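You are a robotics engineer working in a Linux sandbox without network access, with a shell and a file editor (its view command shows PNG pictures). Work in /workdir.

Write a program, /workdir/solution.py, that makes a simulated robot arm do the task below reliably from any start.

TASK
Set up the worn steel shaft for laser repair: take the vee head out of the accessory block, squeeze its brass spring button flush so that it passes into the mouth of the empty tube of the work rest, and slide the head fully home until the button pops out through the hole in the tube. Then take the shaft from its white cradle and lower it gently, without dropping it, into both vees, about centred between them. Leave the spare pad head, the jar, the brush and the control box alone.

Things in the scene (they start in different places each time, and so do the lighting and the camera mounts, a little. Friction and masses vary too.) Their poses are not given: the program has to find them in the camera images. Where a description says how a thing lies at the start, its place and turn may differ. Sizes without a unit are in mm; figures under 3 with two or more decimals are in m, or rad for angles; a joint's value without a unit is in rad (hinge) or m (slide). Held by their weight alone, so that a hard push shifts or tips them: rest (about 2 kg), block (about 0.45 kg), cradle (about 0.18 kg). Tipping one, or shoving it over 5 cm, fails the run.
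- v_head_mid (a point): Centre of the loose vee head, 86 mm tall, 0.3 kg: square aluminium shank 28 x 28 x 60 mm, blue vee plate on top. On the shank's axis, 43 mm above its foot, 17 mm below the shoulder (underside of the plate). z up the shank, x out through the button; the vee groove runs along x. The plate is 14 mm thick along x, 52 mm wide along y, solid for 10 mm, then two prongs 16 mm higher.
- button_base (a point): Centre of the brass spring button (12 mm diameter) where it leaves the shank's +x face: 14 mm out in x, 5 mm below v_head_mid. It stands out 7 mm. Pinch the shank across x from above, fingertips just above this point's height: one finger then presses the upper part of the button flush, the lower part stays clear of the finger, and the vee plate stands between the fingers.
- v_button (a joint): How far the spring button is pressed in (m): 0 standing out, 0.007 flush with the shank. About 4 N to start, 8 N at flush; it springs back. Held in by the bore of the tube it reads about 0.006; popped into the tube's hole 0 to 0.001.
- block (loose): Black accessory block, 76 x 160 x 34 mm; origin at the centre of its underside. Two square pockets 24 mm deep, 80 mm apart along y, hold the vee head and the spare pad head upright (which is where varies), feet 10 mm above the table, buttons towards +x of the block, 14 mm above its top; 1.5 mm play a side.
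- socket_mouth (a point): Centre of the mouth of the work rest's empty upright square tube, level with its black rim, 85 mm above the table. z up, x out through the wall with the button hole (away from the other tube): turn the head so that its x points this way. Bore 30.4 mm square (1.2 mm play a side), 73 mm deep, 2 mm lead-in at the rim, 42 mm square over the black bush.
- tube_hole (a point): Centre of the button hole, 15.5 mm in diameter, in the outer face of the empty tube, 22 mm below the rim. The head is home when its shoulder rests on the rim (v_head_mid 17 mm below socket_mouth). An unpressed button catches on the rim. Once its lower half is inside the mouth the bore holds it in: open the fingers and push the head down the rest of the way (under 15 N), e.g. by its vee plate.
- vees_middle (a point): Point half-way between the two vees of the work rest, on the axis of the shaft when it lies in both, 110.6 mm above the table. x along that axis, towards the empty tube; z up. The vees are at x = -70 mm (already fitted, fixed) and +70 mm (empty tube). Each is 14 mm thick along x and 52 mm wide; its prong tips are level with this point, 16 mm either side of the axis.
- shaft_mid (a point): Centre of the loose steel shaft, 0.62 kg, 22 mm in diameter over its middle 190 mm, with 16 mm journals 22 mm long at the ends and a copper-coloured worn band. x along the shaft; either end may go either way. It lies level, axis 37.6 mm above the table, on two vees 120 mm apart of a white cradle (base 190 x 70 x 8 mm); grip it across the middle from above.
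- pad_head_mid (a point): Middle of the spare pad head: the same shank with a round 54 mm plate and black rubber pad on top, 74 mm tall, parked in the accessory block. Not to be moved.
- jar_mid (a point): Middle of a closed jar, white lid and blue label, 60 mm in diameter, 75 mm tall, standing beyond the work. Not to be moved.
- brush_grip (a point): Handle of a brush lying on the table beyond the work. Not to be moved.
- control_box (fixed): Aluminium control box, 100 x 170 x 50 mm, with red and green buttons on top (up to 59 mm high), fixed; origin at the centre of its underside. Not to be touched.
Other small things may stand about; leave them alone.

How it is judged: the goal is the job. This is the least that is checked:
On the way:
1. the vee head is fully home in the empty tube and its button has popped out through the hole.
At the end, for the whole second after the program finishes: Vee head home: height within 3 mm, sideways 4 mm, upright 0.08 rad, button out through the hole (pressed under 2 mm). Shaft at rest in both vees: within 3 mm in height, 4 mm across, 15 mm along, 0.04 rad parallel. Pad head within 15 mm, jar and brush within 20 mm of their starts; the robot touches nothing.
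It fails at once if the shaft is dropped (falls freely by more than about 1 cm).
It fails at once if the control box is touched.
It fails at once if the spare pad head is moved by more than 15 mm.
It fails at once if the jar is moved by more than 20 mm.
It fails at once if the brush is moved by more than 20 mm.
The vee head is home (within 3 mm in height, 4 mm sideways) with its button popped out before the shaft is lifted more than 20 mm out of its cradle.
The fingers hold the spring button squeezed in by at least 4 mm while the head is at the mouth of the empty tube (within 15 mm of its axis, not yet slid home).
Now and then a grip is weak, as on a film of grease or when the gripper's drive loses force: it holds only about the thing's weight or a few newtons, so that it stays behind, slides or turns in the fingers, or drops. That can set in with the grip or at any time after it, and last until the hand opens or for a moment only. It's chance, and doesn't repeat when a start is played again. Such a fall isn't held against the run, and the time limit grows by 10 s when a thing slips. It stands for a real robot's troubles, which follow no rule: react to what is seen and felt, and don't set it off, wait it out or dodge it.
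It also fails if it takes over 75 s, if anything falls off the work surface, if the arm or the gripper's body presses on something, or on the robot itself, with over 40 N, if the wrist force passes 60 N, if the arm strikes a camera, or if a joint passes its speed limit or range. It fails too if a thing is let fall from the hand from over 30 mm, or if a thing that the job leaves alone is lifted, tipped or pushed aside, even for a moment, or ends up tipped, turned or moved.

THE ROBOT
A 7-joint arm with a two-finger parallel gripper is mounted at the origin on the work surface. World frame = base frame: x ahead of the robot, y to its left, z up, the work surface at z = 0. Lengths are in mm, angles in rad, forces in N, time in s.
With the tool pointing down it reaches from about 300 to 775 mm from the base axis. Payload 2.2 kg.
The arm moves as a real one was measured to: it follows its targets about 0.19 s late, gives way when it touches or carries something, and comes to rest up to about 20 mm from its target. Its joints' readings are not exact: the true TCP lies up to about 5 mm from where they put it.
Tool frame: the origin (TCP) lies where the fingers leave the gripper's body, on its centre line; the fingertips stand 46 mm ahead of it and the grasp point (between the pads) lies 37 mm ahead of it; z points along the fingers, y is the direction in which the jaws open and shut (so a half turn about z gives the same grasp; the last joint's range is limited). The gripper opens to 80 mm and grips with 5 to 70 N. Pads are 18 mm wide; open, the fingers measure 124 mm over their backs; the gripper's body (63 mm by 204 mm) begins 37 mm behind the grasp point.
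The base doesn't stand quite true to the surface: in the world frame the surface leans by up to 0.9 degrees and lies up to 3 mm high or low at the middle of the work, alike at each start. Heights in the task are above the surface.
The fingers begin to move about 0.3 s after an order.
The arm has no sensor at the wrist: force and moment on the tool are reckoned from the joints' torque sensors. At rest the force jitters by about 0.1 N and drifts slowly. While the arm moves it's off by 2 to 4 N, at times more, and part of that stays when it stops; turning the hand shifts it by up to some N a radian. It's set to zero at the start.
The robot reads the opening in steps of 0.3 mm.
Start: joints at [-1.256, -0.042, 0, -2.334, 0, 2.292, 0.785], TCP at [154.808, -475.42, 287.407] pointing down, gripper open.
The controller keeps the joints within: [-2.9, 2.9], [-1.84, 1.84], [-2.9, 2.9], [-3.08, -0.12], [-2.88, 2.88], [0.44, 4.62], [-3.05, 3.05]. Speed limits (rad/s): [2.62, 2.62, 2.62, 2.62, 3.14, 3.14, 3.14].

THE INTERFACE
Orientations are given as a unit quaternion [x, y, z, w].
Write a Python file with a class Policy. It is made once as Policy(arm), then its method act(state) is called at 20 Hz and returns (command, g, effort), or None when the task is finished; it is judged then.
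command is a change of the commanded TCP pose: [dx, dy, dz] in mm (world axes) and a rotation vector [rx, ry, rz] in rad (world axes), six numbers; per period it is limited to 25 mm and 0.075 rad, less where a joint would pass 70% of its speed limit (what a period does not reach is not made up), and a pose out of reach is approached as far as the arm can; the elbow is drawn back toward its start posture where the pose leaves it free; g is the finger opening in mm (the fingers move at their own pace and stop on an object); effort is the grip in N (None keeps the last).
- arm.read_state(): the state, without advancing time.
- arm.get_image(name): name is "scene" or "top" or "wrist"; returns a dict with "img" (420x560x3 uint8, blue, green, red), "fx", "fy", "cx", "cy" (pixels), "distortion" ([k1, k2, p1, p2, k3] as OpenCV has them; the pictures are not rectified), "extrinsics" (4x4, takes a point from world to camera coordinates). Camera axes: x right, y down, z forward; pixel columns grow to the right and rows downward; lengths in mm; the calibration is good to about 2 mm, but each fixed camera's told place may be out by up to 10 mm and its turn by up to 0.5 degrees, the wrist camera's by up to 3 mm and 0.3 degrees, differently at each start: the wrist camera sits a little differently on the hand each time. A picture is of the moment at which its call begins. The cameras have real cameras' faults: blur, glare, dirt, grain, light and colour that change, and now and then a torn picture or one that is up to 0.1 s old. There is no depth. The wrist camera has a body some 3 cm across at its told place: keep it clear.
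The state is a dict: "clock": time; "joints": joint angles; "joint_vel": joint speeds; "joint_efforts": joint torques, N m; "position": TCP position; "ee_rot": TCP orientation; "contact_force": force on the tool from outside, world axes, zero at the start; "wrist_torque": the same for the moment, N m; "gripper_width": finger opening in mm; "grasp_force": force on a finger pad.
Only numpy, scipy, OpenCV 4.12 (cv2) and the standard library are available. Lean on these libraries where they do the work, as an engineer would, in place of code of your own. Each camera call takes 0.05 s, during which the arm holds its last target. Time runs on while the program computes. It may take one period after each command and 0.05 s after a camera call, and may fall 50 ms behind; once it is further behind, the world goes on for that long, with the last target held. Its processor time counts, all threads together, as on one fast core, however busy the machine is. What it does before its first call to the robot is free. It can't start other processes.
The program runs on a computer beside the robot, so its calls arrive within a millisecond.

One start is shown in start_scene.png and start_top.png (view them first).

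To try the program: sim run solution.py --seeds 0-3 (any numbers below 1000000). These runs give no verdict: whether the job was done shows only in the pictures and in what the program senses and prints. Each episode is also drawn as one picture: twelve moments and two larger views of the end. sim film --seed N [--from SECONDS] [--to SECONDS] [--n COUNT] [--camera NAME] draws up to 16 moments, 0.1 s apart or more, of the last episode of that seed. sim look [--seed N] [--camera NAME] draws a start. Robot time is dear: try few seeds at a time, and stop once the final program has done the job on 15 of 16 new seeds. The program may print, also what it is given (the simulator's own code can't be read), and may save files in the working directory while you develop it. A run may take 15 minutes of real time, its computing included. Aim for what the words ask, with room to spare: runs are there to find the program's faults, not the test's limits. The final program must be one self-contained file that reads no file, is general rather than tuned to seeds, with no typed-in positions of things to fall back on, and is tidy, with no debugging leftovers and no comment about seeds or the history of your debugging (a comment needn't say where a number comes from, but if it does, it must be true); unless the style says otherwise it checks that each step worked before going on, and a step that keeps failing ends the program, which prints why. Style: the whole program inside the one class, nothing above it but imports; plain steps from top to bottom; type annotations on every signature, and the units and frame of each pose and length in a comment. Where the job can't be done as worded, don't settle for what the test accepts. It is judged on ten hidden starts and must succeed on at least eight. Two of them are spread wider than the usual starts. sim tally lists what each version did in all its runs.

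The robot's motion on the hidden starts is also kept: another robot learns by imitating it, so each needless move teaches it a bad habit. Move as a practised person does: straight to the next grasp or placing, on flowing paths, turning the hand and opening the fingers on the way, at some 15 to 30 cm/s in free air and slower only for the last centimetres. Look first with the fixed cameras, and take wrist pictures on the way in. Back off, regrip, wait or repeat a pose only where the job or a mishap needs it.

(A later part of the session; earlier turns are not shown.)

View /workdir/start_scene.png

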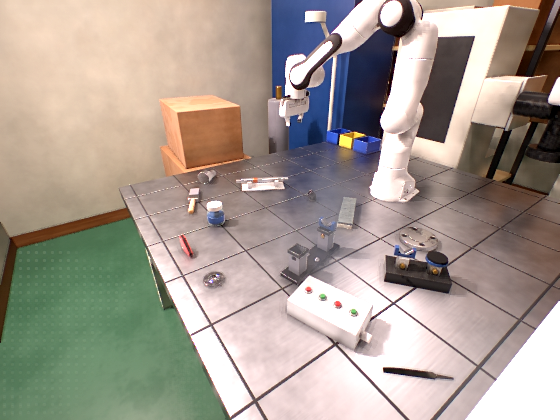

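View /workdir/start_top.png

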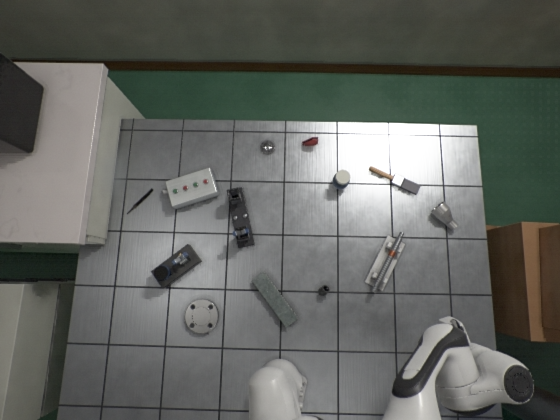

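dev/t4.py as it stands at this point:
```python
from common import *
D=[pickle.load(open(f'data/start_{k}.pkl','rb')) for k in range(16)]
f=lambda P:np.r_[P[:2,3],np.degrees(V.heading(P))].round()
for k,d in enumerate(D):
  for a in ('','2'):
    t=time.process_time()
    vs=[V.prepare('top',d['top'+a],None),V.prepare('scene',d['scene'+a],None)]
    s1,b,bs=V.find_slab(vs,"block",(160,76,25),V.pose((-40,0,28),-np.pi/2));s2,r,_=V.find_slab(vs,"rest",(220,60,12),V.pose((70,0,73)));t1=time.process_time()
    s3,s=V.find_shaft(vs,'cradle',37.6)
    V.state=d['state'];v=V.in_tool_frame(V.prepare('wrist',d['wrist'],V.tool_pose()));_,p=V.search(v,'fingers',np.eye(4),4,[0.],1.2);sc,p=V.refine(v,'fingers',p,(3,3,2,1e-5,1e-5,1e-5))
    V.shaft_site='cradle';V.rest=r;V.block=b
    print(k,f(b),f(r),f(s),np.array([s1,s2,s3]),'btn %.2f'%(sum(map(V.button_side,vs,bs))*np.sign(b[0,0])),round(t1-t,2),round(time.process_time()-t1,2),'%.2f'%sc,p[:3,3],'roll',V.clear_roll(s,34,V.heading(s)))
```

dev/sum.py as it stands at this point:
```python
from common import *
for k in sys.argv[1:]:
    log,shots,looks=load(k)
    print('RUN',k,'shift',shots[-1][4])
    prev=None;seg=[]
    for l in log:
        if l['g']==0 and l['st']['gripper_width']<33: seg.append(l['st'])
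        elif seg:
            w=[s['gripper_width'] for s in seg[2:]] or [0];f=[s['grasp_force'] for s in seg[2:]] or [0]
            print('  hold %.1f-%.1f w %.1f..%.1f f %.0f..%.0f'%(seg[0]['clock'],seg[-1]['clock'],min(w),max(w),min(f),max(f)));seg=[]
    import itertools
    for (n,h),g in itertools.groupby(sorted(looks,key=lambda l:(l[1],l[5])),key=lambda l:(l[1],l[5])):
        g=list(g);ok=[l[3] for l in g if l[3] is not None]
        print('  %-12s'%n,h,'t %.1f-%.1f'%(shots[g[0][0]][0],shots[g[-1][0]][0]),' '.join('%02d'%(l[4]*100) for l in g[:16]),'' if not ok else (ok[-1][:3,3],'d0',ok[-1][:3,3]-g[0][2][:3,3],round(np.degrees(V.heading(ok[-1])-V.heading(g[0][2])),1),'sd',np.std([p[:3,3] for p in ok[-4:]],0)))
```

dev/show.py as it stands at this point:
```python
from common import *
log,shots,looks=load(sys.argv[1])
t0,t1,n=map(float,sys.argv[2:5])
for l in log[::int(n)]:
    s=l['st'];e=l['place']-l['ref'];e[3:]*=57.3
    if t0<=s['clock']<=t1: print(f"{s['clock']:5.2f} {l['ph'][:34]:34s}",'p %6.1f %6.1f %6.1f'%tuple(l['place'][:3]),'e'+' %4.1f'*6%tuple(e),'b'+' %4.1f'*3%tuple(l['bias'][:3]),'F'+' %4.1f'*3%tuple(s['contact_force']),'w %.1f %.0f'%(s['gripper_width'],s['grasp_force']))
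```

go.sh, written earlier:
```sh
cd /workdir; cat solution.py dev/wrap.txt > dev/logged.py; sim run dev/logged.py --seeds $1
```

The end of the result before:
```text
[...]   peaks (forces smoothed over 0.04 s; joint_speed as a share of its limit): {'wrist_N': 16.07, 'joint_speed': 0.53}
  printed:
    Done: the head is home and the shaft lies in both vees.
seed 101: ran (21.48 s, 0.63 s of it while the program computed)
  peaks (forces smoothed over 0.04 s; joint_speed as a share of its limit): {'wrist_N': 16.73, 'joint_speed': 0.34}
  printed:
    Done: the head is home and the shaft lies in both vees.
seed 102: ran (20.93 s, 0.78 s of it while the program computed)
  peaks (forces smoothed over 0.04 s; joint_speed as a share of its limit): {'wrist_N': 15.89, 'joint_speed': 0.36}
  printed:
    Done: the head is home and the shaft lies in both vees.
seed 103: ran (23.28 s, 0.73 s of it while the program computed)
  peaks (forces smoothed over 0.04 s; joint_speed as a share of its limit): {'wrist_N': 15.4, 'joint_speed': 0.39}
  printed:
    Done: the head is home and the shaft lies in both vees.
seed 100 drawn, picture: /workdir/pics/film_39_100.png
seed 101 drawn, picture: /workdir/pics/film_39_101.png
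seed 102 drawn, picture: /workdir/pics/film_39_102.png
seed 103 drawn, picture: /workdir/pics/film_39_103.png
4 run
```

```bash
cd /workdir && cat > dev/ends.py <<'E'
import cv2,sys,glob,numpy as np
ims=[]
for k in sys.argv[1:]:
    f=sorted(glob.glob(f'/workdir/pics/film_*_{k}.png'),key=lambda f:int(f.split('_')[-2]))[-1]
    im=cv2.imread(f); a=np.hstack([im[675:,:600],cv2.resize(im[450:675,900:],(600,450))]);cv2.putText(a,k,(520,30),0,1,(0,255,255),2);ims.append(cv2.resize(a,None,fx=.7,fy=.7,interpolation=cv2.INTER_AREA))
ims+=[ims[0]*0]*(len(ims)%2)
cv2.imwrite('/workdir/pics/z.png',np.vstack([np.hstack(ims[i:i+2]) for i in range(0,len(ims),2)]))
E
sim run solution.py --seeds 104-107 | grep -v drawn; python3 dev/ends.py 100 101 102 103 104 105 106 107
```

View /workdir/pics/z.png

```text
seed 104: ran (24.4 s, 0.6 s of it while the program computed)
  peaks (forces smoothed over 0.04 s; joint_speed as a share of its limit): {'wrist_N': 15.93, 'joint_speed': 0.31}
  printed:
    Done: the head is home and the shaft lies in both vees.
seed 105: ran (20.0 s, 0.5 s of it while the program computed)
  peaks (forces smoothed over 0.04 s; joint_speed as a share of its limit): {'wrist_N': 17.31, 'joint_speed': 0.32}
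  printed:
    Done: the head is home and the shaft lies in both vees.
seed 106: ran (22.17 s, 0.68 s of it while the program computed)
  peaks (forces smoothed over 0.04 s; joint_speed as a share of its limit): {'wrist_N': 16.19, 'joint_speed': 0.39}
  printed:
    Done: the head is home and the shaft lies in both vees.
seed 107: ran (22.79 s, 0.64 s of it while the program computed)
  peaks (forces smoothed over 0.04 s; joint_speed as a share of its limit): {'wrist_N': 15.32, 'joint_speed': 0.33}
  printed:
    8.5 s: the foot caught on the rim.
    Done: the head is home and the shaft lies in both vees.
4 run
```

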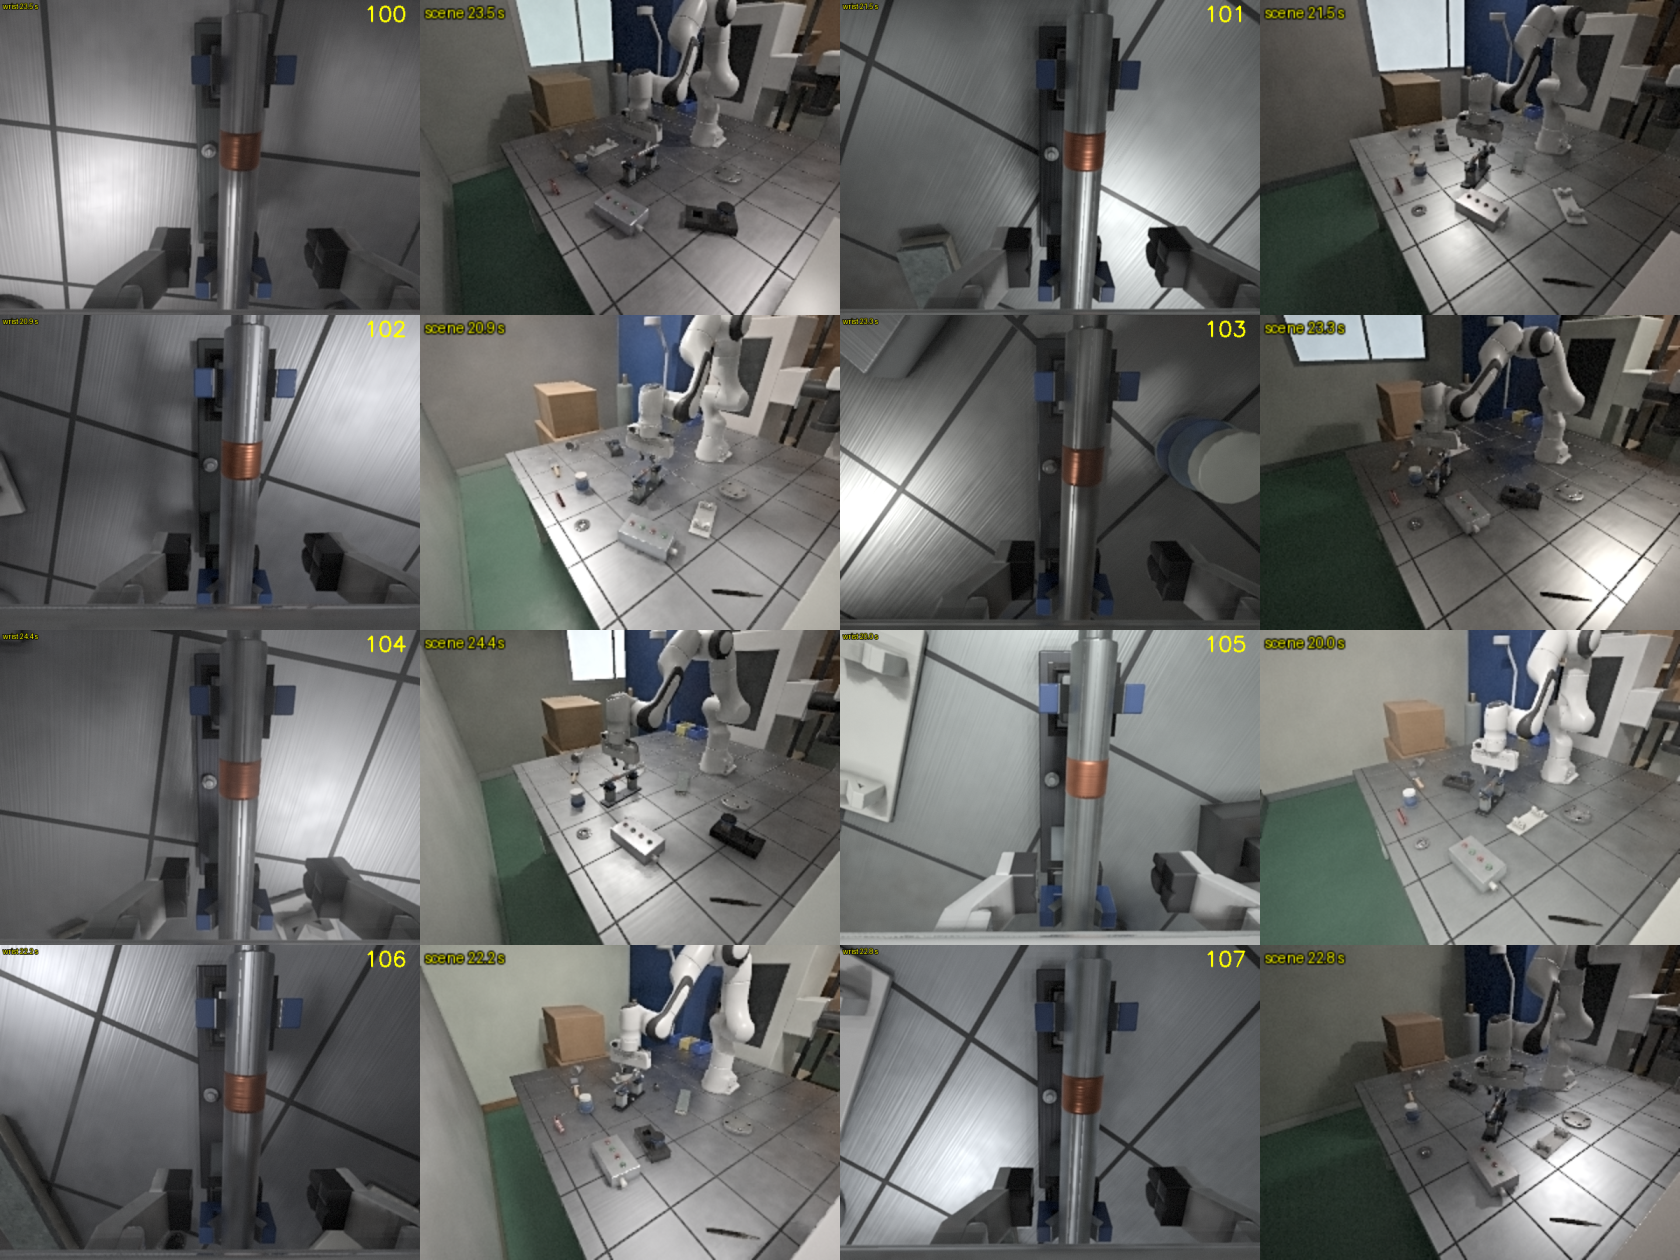

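```bash
cd /workdir && export OMP_NUM_THREADS=1 OPENBLAS_NUM_THREADS=1; python3 dev/t4.py | awk 'NR%2' | cut -c1-75; bash dev/go.sh 107; python3 dev/sum.py 18; python3 dev/show.py 18 6.5 11 1 | cut -c1-6,33-
```

```text
0 [ 470. -207. -138.] [573. -49.   6.] [396. 329.   2.] [0.52 0.47 0.46] bt
1 [ 500. -411.   14.] [524. 194.  44.] [446. 305.  20.] [0.5  0.55 0.47] bt
2 [ 532. -296.   -4.] [660.  87.  28.] [424. 315.   0.] [0.48 0.53 0.58] bt
3 [ 500. -285.  152.] [605. -17.   8.] [452. 344.  -6.] [0.57 0.46 0.54] bt
4 [ 517. -286.  166.] [ 653. -105.   10.] [419. 213. -25.] [0.49 0.49 0.45]
5 [372. 204.   0.] [631. 161.  18.] [ 507. -290.   22.] [0.48 0.5  0.5 ] bt
6 [632. 230. 162.] [597.  13.  36.] [ 436. -243.   -2.] [0.56 0.54 0.53] bt
7 [ 392.  275. -166.] [571.  88.  22.] [ 422. -340.   17.] [0.55 0.5  0.56]
8 [ 468. -180. -144.] [700. -34.  14.] [448. 407.   0.] [0.51 0.55 0.64] bt
9 [ 544.  262. -150.] [557. -98.  36.] [ 499. -411.  -21.] [0.5  0.48 0.57]
10 [ 416. -305. -168.] [676. -90.  12.] [509. 177. -18.] [0.49 0.5  0.59] b
11 [ 420.  460. -174.] [621. -41.   6.] [ 454. -402.  -19.] [0.54 0.47 0.46
12 [ 415. -157. -170.] [568. 171.  10.] [373. 259.  32.] [0.52 0.45 0.54] b
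13 [ 428. -192.  172.] [611.  78.  18.] [330. 309.  32.] [0.54 0.5  0.49] b
14 [580. 215. 168.] [578.  -5.   6.] [ 373. -194.  -13.] [0.55 0.47 0.41] b
15 [420. 352.  36.] [536. 107.  40.] [ 420. -246.    1.] [0.55 0.5  0.56] b
seed 107: ran (22.08 s, 0.23 s of it while the program computed)
  peaks (forces smoothed over 0.04 s; joint_speed as a share of its limit): {'wrist_N': 15.32, 'joint_speed': 0.33}
  printed:
    /workdir/data/run_018.pkl
      press t 3.4 z-floor 0.5 z-rim 15.0 touched 0
      press t 7.8 z-floor 38.4 z-rim 86.4 touched 1
    8.0 s: the foot caught on the rim.
      press t 11.2 z-floor 0.5 z-rim 48.5 touched 0
      press t 12.5 z-floor 22.5 z-rim 25.2 touched 1
      press t 15.7 z-floor 0.2 z-rim -16.4 touched 0
      press t 19.4 z-floor 9.3 z-rim 59.0 touched 1
    Done: the head is home and the shaft lies in both vees.
seed 107 drawn, picture: /workdir/pics/film_44_107.png
1 run
RUN 18 shift [-0.62 -0.88 -1.44]
  hold 3.8-10.8 w 27.5..27.5 f 70..70
  hold 16.0-19.3 w 20.8..20.8 f 70..70
  block        0 t 1.9-2.8 40 41 60 66 68 63 57 53 51 49 (array([ 422.26, -253.32,   57.66]), 'd0', array([6.06, 0.92, 4.66]), np.float64(-1.1), 'sd', array([0.13, 0.12, 0.54]))
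  cradle       0 t 14.1-15.0 35 42 55 65 63 58 54 57 64 62 (array([418.73, 305.19,  37.55]), 'd0', array([-3.23, 11.3 , -0.05]), np.float64(-0.3), 'sd', array([0.07, 0.04, 0.32]))
  fitted rest  0 t 12.8-12.8 65 (array([571.55, 130.07,  88.14]), 'd0', array([-0.33,  0.01,  0.64]), np.float64(0.1), 'sd', array([0., 0., 0.]))
  head         1 t 6.1-9.4 49 48 49 48 45 46 47 47 44 43 50 49 49 49 50 (array([-2.11,  0.24, 43.19]), 'd0', array([-1.29,  0.24,  0.02]), np.float64(-0.0), 'sd', array([0.01, 0.01, 0.  ]))
  rest         0 t 6.2-9.4 37 44 53 56 57 56 54 51 60 69 54 71 73 (array([571.92, 130.  ,  87.47]), 'd0', array([-2.14,  4.14,  2.47]), np.float64(-1.4), 'sd', array([0.08, 0.07, 0.07]))
  shaft        0 t 20.8-20.8 69 (array([514.38,  90.89, 112.55]), 'd0', array([ 0.09,  0.62, -0.54]), np.float64(-0.4), 'sd', array([0., 0., 0.]))
  shaft        1 t 17.9-18.5 47 44 (array([-1.06,  0.02, 34.1 ]), 'd0', array([-0.56,  0.02, -0.04]), np.float64(-0.0), 'sd', array([0.02, 0.1 , 0.  ]))
 6.58 _head/ap p  573.9  123.7  224.5 e -0.3 -2.0 -0.3 -0.0 -0.0 -0.1 b  0.7  1.3  1.0 F  4.5  1.4 -3.9 w 27.5 70
 6.68 _head/ap p  573.4  125.6  221.9 e -0.4 -1.0  0.2 -0.0  0.1 -0.1 b  0.7  1.5  1.0 F  3.3  2.7 -3.6 w 27.5 70
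 6.78 _head/ap p  573.0  127.5  214.4 e -0.4  0.1  0.6 -0.1  0.2 -0.1 b  0.8  1.5  0.9 F  3.1  2.5 -1.5 w 27.5 70
 6.88 _head/ap p  572.8  128.8  203.3 e -0.5  1.1  0.9 -0.1  0.1 -0.2 b  0.9  1.3  0.7 F  3.5  2.3 -1.9 w 27.5 70
 6.98 _head/lo p  572.7  129.2  192.2 e -0.6  1.3  0.5 -0.1  0.0 -0.1 b  1.0  1.1  0.6 F  3.7  2.3 -2.2 w 27.5 70
 7.03 _head/lo p  572.7  129.0  187.8 e -0.6  1.2  0.1 -0.1 -0.1 -0.0 b  1.1  1.0  0.6 F  2.0  3.3 -3.8 w 27.5 70
 7.08 _head/lo p  572.7  128.7  184.7 e -0.6  0.9 -0.5 -0.1 -0.1 -0.0 b  1.1  1.0  0.7 F  4.6  2.2 -3.3 w 27.5 70
 7.13 _head/lo p  572.7  128.4  182.6 e -0.6  0.6 -1.2 -0.0 -0.1 -0.1 b  1.2  0.9  0.8 F  2.4  4.1 -3.1 w 27.5 70
 7.18 _head/lo p  572.8  128.1  181.3 e -0.5  0.2 -1.9  0.0 -0.0 -0.1 b  1.2  0.9  0.9 F  3.5  4.0 -2.0 w 27.5 70
 7.23 _head/lo p  572.8  127.6  180.0 e -0.5 -0.3 -2.4  0.1  0.0 -0.2 b  1.2  0.9  1.1 F  4.3  3.5 -2.1 w 27.5 70
 7.28 _head/lo p  572.8  127.1  178.4 e -0.4 -0.9 -2.6  0.1  0.1 -0.2 b  1.3  1.0  1.4 F  3.5  2.5 -2.7 w 27.5 70
 7.33 _head/lo p  573.0  126.6  176.9 e -0.2 -1.5 -2.4  0.1  0.1 -0.3 b  1.3  1.1  1.6 F  2.4  1.9 -2.1 w 27.5 70
 7.38 _head/lo p  573.2  126.1  175.4 e  0.0 -2.0 -2.2  0.0  0.1 -0.3 b  1.3  1.3  1.8 F  2.6  3.2 -2.3 w 27.5 70
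 7.43 _head/lo p  573.4  125.9  173.9 e  0.2 -2.2 -1.8 -0.1  0.0 -0.3 b  1.3  1.5  1.9 F  1.4  1.3  2.8 w 27.5 70
 7.48 _head/lo p  573.8  126.2  173.7 e  0.6 -1.9 -0.3 -0.1 -0.1 -0.3 b  1.2  1.7  1.9 F  2.6 -0.1  1.7 w 27.5 70
 7.53 _head/lo p  574.1  126.6  173.7 e  0.9 -1.5  1.5 -0.2 -0.3 -0.2 b  1.1  1.8  1.8 F  3.9 -0.5  1.3 w 27.5 70
 7.58 _head/lo p  574.3  127.0  173.7 e  1.1 -1.1  3.2 -0.2 -0.4 -0.2 b  1.0  1.9  1.5 F  1.6 -0.6  1.4 w 27.5 70
 7.63 _head/lo p  574.4  127.2  173.6 e  1.2 -0.9  5.0 -0.2 -0.4 -0.3 b  0.9  2.0  1.3 F  2.0  0.3  2.6 w 27.5 70
 7.68 _head/lo p  574.6  127.3  173.6 e  1.4 -0.8  6.7 -0.1 -0.4 -0.3 b  0.7  2.1  1.0 F  2.3  0.7  4.1 w 27.5 70
 7.73 _head/lo p  574.7  127.4  173.5 e  1.5 -0.7  8.3 -0.1 -0.5 -0.3 b  0.5  2.2  0.8 F  2.8  0.8  6.4 w 27.5 70
 7.78 _head/lo p  574.9  127.5  173.4 e  1.7 -0.6  0.0 -0.1 -0.5 -0.3 b  0.3  2.2  0.7 F  1.4  2.7  7.7 w 27.5 70
 7.83 _head/lo p  575.0  127.6  173.3 e  1.9 -0.5 -0.1 -0.1 -0.6 -0.2 b  0.1  2.3  0.7 F  1.9  1.6  9.3 w 27.5 70
 7.88 _head/lo p  575.2  127.9  173.3 e  2.0 -0.2 -0.1 -0.3 -0.7 -0.2 b -0.1  2.3  0.7 F  5.0  1.6  9.7 w 27.5 70
 7.93 _head/lo p  575.2  128.2  173.9 e  2.0  0.1  0.4 -0.3 -0.7 -0.1 b -0.4  2.4  0.7 F  5.5  0.7 -1.4 w 27.5 70
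 7.98 _head/ri p  574.6  128.7  174.4 e  0.0  0.0  0.0  0.0  0.0  0.0 b -0.4  2.4  0.7 F  3.9  1.6 -1.7 w 27.5 70
 8.03 _head/ri p  573.8  128.9  175.0 e -0.8  0.3  0.6  0.1  0.3  0.0 b -0.3  2.3  0.7 F  3.6  0.1 -2.6 w 27.5 70
 8.08 _head/ri p  573.3  129.1  175.1 e -1.4  0.4  0.7  0.2  0.5  0.0 b -0.1  2.3  0.6 F  2.0  1.6 -3.4 w 27.5 70
 8.13 _head/ri p  573.2  129.0  175.0 e -1.4  0.3  0.5  0.2  0.5 -0.0 b  0.0  2.2  0.6 F  3.9  1.1 -3.7 w 27.5 70
 8.18 _head/ri p  573.4  128.8  174.9 e -1.3  0.2  0.3  0.1  0.5 -0.0 b  0.2  2.2  0.5 F  2.8  0.6 -2.1 w 27.5 70
 8.23 _head/ri p  573.5  128.6  175.0 e -1.1 -0.0 -0.2  0.1  0.4 -0.0 b  0.3  2.2  0.6 F  2.6  0.6 -3.2 w 27.5 70
 8.28 _head/ri p  573.9  128.6  175.7 e -0.8 -0.1 -0.7  0.0  0.3 -0.1 b  0.4  2.2  0.6 F  2.0  3.0 -3.5 w 27.5 70
 8.33 _head/ap p  574.4  128.6  177.0 e -0.2 -0.1 -1.4  0.0  0.2 -0.1 b  0.5  2.2  0.7 F  3.0  1.2 -4.3 w 27.5 70
 8.38 _head/ap p  575.0  128.7  178.5 e  0.3  0.0 -2.0  0.0  0.1 -0.1 b  0.5  2.2  0.9 F  3.5  1.5 -4.0 w 27.5 70
 8.43 _head/ap p  575.4  128.8  179.9 e  0.7  0.2 -2.6  0.1 -0.0 -0.1 b  0.4  2.2  1.1 F  4.2  0.7 -3.5 w 27.5 70
 8.48 _head/ap p  575.5  128.9  181.0 e  0.8  0.2 -3.0  0.1 -0.0 -0.1 b  0.3  2.1  1.4 F  4.2  0.7 -3.9 w 27.5 70
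 8.53 _head/ap p  575.4  129.0  181.7 e  0.8  0.3 -3.2  0.1 -0.0 -0.1 b  0.3  2.1  1.6 F  4.0  1.8 -5.2 w 27.5 70
 8.58 _head/ap p  575.3  129.0  182.2 e  0.7  0.4 -3.0  0.1 -0.0 -0.1 b  0.2  2.1  1.9 F  3.1  2.0 -5.8 w 27.5 70
 8.63 _head/ap p  575.3  129.1  182.6 e  0.7  0.4 -2.6  0.1 -0.0 -0.1 b  0.1  2.0  2.1 F  3.5  2.4 -5.0 w 27.5 70
 8.68 _head/ap p  575.3  129.1  183.1 e  0.7  0.5 -2.0  0.1 -0.0 -0.1 b  0.1  2.0  2.3 F  3.5  2.1 -5.0 w 27.5 70
 8.73 _head/ap p  575.2  129.1  183.7 e  0.7  0.4 -1.5  0.1 -0.1 -0.1 b -0.0  1.9  2.4 F  2.7  1.3 -3.9 w 27.5 70
 8.78 _head/ap p  575.2  129.0  184.2 e  0.8  0.4 -1.0  0.1 -0.1 -0.1 b -0.1  1.9  2.5 F  1.5  0.1 -3.2 w 27.5 70
 8.83 _head/ap p  575.1  128.9  184.6 e  0.8  0.3 -0.5  0.1 -0.1 -0.1 b -0.2  1.8  2.5 F  2.0  2.1 -3.3 w 27.5 70
 8.88 _head/ap p  575.0  128.8  184.9 e  0.8  0.3 -0.2  0.1 -0.1 -0.0 b -0.2  1.8  2.5 F  3.3  2.4 -5.2 w 27.5 70
 8.93 _head/ap p  574.8  128.6  185.2 e  0.8  0.2 -0.0  0.1 -0.1 -0.0 b -0.3  1.8  2.6 F  4.1  2.0 -4.4 w 27.5 70
 9.03 _head/ap p  574.5  128.4  185.3 e  0.8  0.1  0.1  0.0 -0.1 -0.0 b -0.5  1.8  2.5 F  4.2  2.3 -4.3 w 27.5 70
 9.13 _head/ap p  574.3  128.3  185.0 e  0.8  0.1 -0.1  0.0 -0.1 -0.0 b -0.6  1.7  2.6 F  4.2  4.2 -4.9 w 27.5 70
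 9.23 _head/ap p  574.1  128.3  184.9 e  0.8  0.2 -0.3  0.0 -0.1 -0.0 b -0.8  1.7  2.6 F  4.0  3.1 -4.7 w 27.5 70
 9.33 _head/ap p  574.0  128.4  184.8 e  0.8  0.3 -0.4  0.0 -0.1 -0.0 b -0.9  1.6  2.7 F  4.1  3.2 -4.7 w 27.5 70
 9.43 _head/lo p  574.0  128.4  184.8 e  0.8  0.3 -0.4  0.0 -0.1 -0.0 b -1.1  1.6  2.8 F  4.1  3.2 -4.8 w 27.5 70
 9.48 _head/lo p  574.0  128.4  184.7 e  0.8  0.2 -0.4  0.0 -0.1 -0.0 b -1.1  1.6  2.8 F  3.9  3.3 -4.2 w 27.5 70
 9.53 _head/lo p  574.0  128.4  184.7 e  0.7  0.2 -0.4  0.0 -0.1 -0.0 b -1.2  1.5  2.8 F  4.1  3.0 -4.7 w 27.5 70
 9.58 _head/lo p  573.9  128.4  184.6 e  0.7  0.1 -0.3  0.1 -0.1 -0.0 b -1.3  1.5  2.8 F  4.1  1.9 -4.4 w 27.5 70
 9.63 _head/lo p  573.6  128.3  184.3 e  0.4  0.0 -0.3  0.1 -0.0 -0.0 b -1.3  1.5  2.9 F  5.3  2.3 -3.7 w 27.5 70
 9.68 _head/lo p  573.1  128.1  183.3 e -0.2 -0.2 -0.3  0.0  0.1 -0.0 b -1.3  1.5  2.9 F  5.1  1.8 -5.0 w 27.5 70
 9.73 _head/lo p  572.6  127.9  181.9 e -0.7 -0.4 -0.2 -0.0  0.2 -0.0 b -1.2  1.6  2.9 F  3.9  2.7 -3.7 w 27.5 70
 9.78 _head/lo p  572.2  127.7  180.2 e -1.2 -0.6  0.1 -0.1  0.2 -0.0 b -1.1  1.6  2.9 F  2.6  2.5 -3.3 w 27.5 70
 9.83 _head/lo p  572.0  127.7  178.5 e -1.4 -0.6  0.3 -0.2  0.2 -0.0 b -1.0  1.7  2.9 F  2.8  2.6 -2.4 w 27.5 70
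 9.88 _head/lo p  572.0  127.9  176.9 e -1.4 -0.4  0.5 -0.3  0.2  0.0 b -0.8  1.7  2.8 F  2.2  1.0 -3.1 w 27.5 70
 9.93 _head/lo p  572.0  128.3  175.2 e -1.3  0.1  0.7 -0.3  0.1  0.1 b -0.7  1.8  2.8 F  4.0  2.9 -4.5 w 27.5 70
 9.98 _head/lo p  572.0  128.8  173.4 e -1.3  0.5  0.7 -0.2  0.1  0.1 b -0.6  1.8  2.7 F  2.9  2.0 -3.0 w 27.5 70
10.03 _head/lo p  572.1  129.0  171.6 e -1.3  0.7  0.7 -0.1  0.1  0.0 b -0.4  1.7  2.7 F  4.1  1.8 -1.1 w 27.5 70
10.08 _head/lo p  572.2  129.0  169.8 e -1.2  0.8  0.6 -0.0  0.1 -0.0 b -0.3  1.6  2.6 F  4.3  2.4 -1.3 w 27.5 70
10.13 _head/lo p  572.3  128.8  167.9 e -1.1  0.6  0.5  0.0  0.2 -0.0 b -0.2  1.6  2.6 F  4.0  2.0 -2.0 w 27.5 70
10.18 _head/lo p  572.4  128.4  166.0 e -0.9  0.2  0.3  0.0  0.1 -0.0 b -0.2  1.6  2.5 F  3.1  2.8 -4.2 w 27.5 70
10.23 _head/lo p  572.6  128.0  164.0 e -0.8 -0.2  0.1 -0.0  0.1 -0.1 b -0.2  1.6  2.5 F  3.5  2.6 -2.2 w 27.5 70
10.28 _head/lo p  572.5  128.1  162.1 e -0.9 -0.1 -0.0 -0.1  0.1 -0.0 b -0.2  1.6  2.5 F  1.7  1.9 -3.2 w 27.5 70
10.33 _head/lo p  572.5  128.5  160.3 e -0.9  0.2 -0.1 -0.1  0.1  0.0 b -0.2  1.6  2.5 F  0.7  2.9 -2.3 w 27.5 70
10.38 _head/lo p  572.5  128.8  158.5 e -0.9  0.6 -0.2 -0.2  0.1  0.1 b -0.2  1.6  2.6 F  2.7  1.5 -2.4 w 27.5 70
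10.43 _head/lo p  572.5  129.1  156.7 e -0.9  0.9 -0.2 -0.2  0.0  0.1 b -0.2  1.6  2.6 F  1.0  2.4 -3.0 w 27.5 70
10.48 _head/lo p  572.5  129.2  155.0 e -0.9  1.0 -0.1 -0.1  0.0  0.1 b -0.2  1.6  2.6 F  4.0  0.6 -3.5 w 27.5 70
10.53 _head/lo p  572.5  129.2  153.3 e -0.9  0.9 -0.1 -0.0  0.0 -0.0 b -0.2  1.6  2.6 F  2.0  0.8 -3.3 w 27.5 70
10.58 _head/lo p  572.5  129.0  151.6 e -0.8  0.8 -0.0  0.0  0.1 -0.1 b -0.2  1.6  2.6 F  3.0  2.8 -2.6 w 27.5 70
10.63 _head/lo p  572.6  128.7  149.9 e -0.8  0.5  0.0  0.0  0.1 -0.1 b -0.2  1.6  2.6 F  2.9  2.2 -1.7 w 27.5 70
10.68 _head/lo p  572.6  128.4  148.2 e -0.7  0.1  0.1  0.0  0.0 -0.2 b -0.2  1.6  2.6 F  4.9  2.4 -1.5 w 27.5 70
10.73 _head/lo p  572.6  128.2  146.5 e -0.8 -0.1  0.1 -0.0  0.0 -0.2 b -0.2  1.6  2.6 F  4.2  2.9 -0.6 w 27.5 70
10.78 _head/lo p  572.5  128.4  144.7 e -0.9  0.1  0.1 -0.1  0.0 -0.1 b -0.2  1.6  2.6 F  2.9  3.4 -2.6 w 27.5 70
10.83 _head/lo p  572.4  128.6  142.9 e -0.9  0.4  0.0 -0.1  0.0 -0.1 b -0.2  1.6  2.6 F  2.5  2.0 -1.5 w 27.5 70
10.88 _head/lo p  572.3  128.8  141.2 e -1.0  0.6  0.0 -0.1  0.0  0.0 b -0.2  1.6  2.6 F  2.8  2.1 -1.1 w 27.5 70
10.93 _head/lo p  572.3  128.9  139.4 e -1.1  0.6  0.0 -0.1 -0.0  0.1 b -0.2  1.6  2.6 F  4.4  1.4 -2.7 w 27.5 70
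10.98 _head/lo p  572.3  128.9  137.8 e -1.1  0.6  0.1 -0.1 -0.0  0.1 b -0.2  1.6  2.5 F  4.6  2.3 -4.1 w 27.5 70
```

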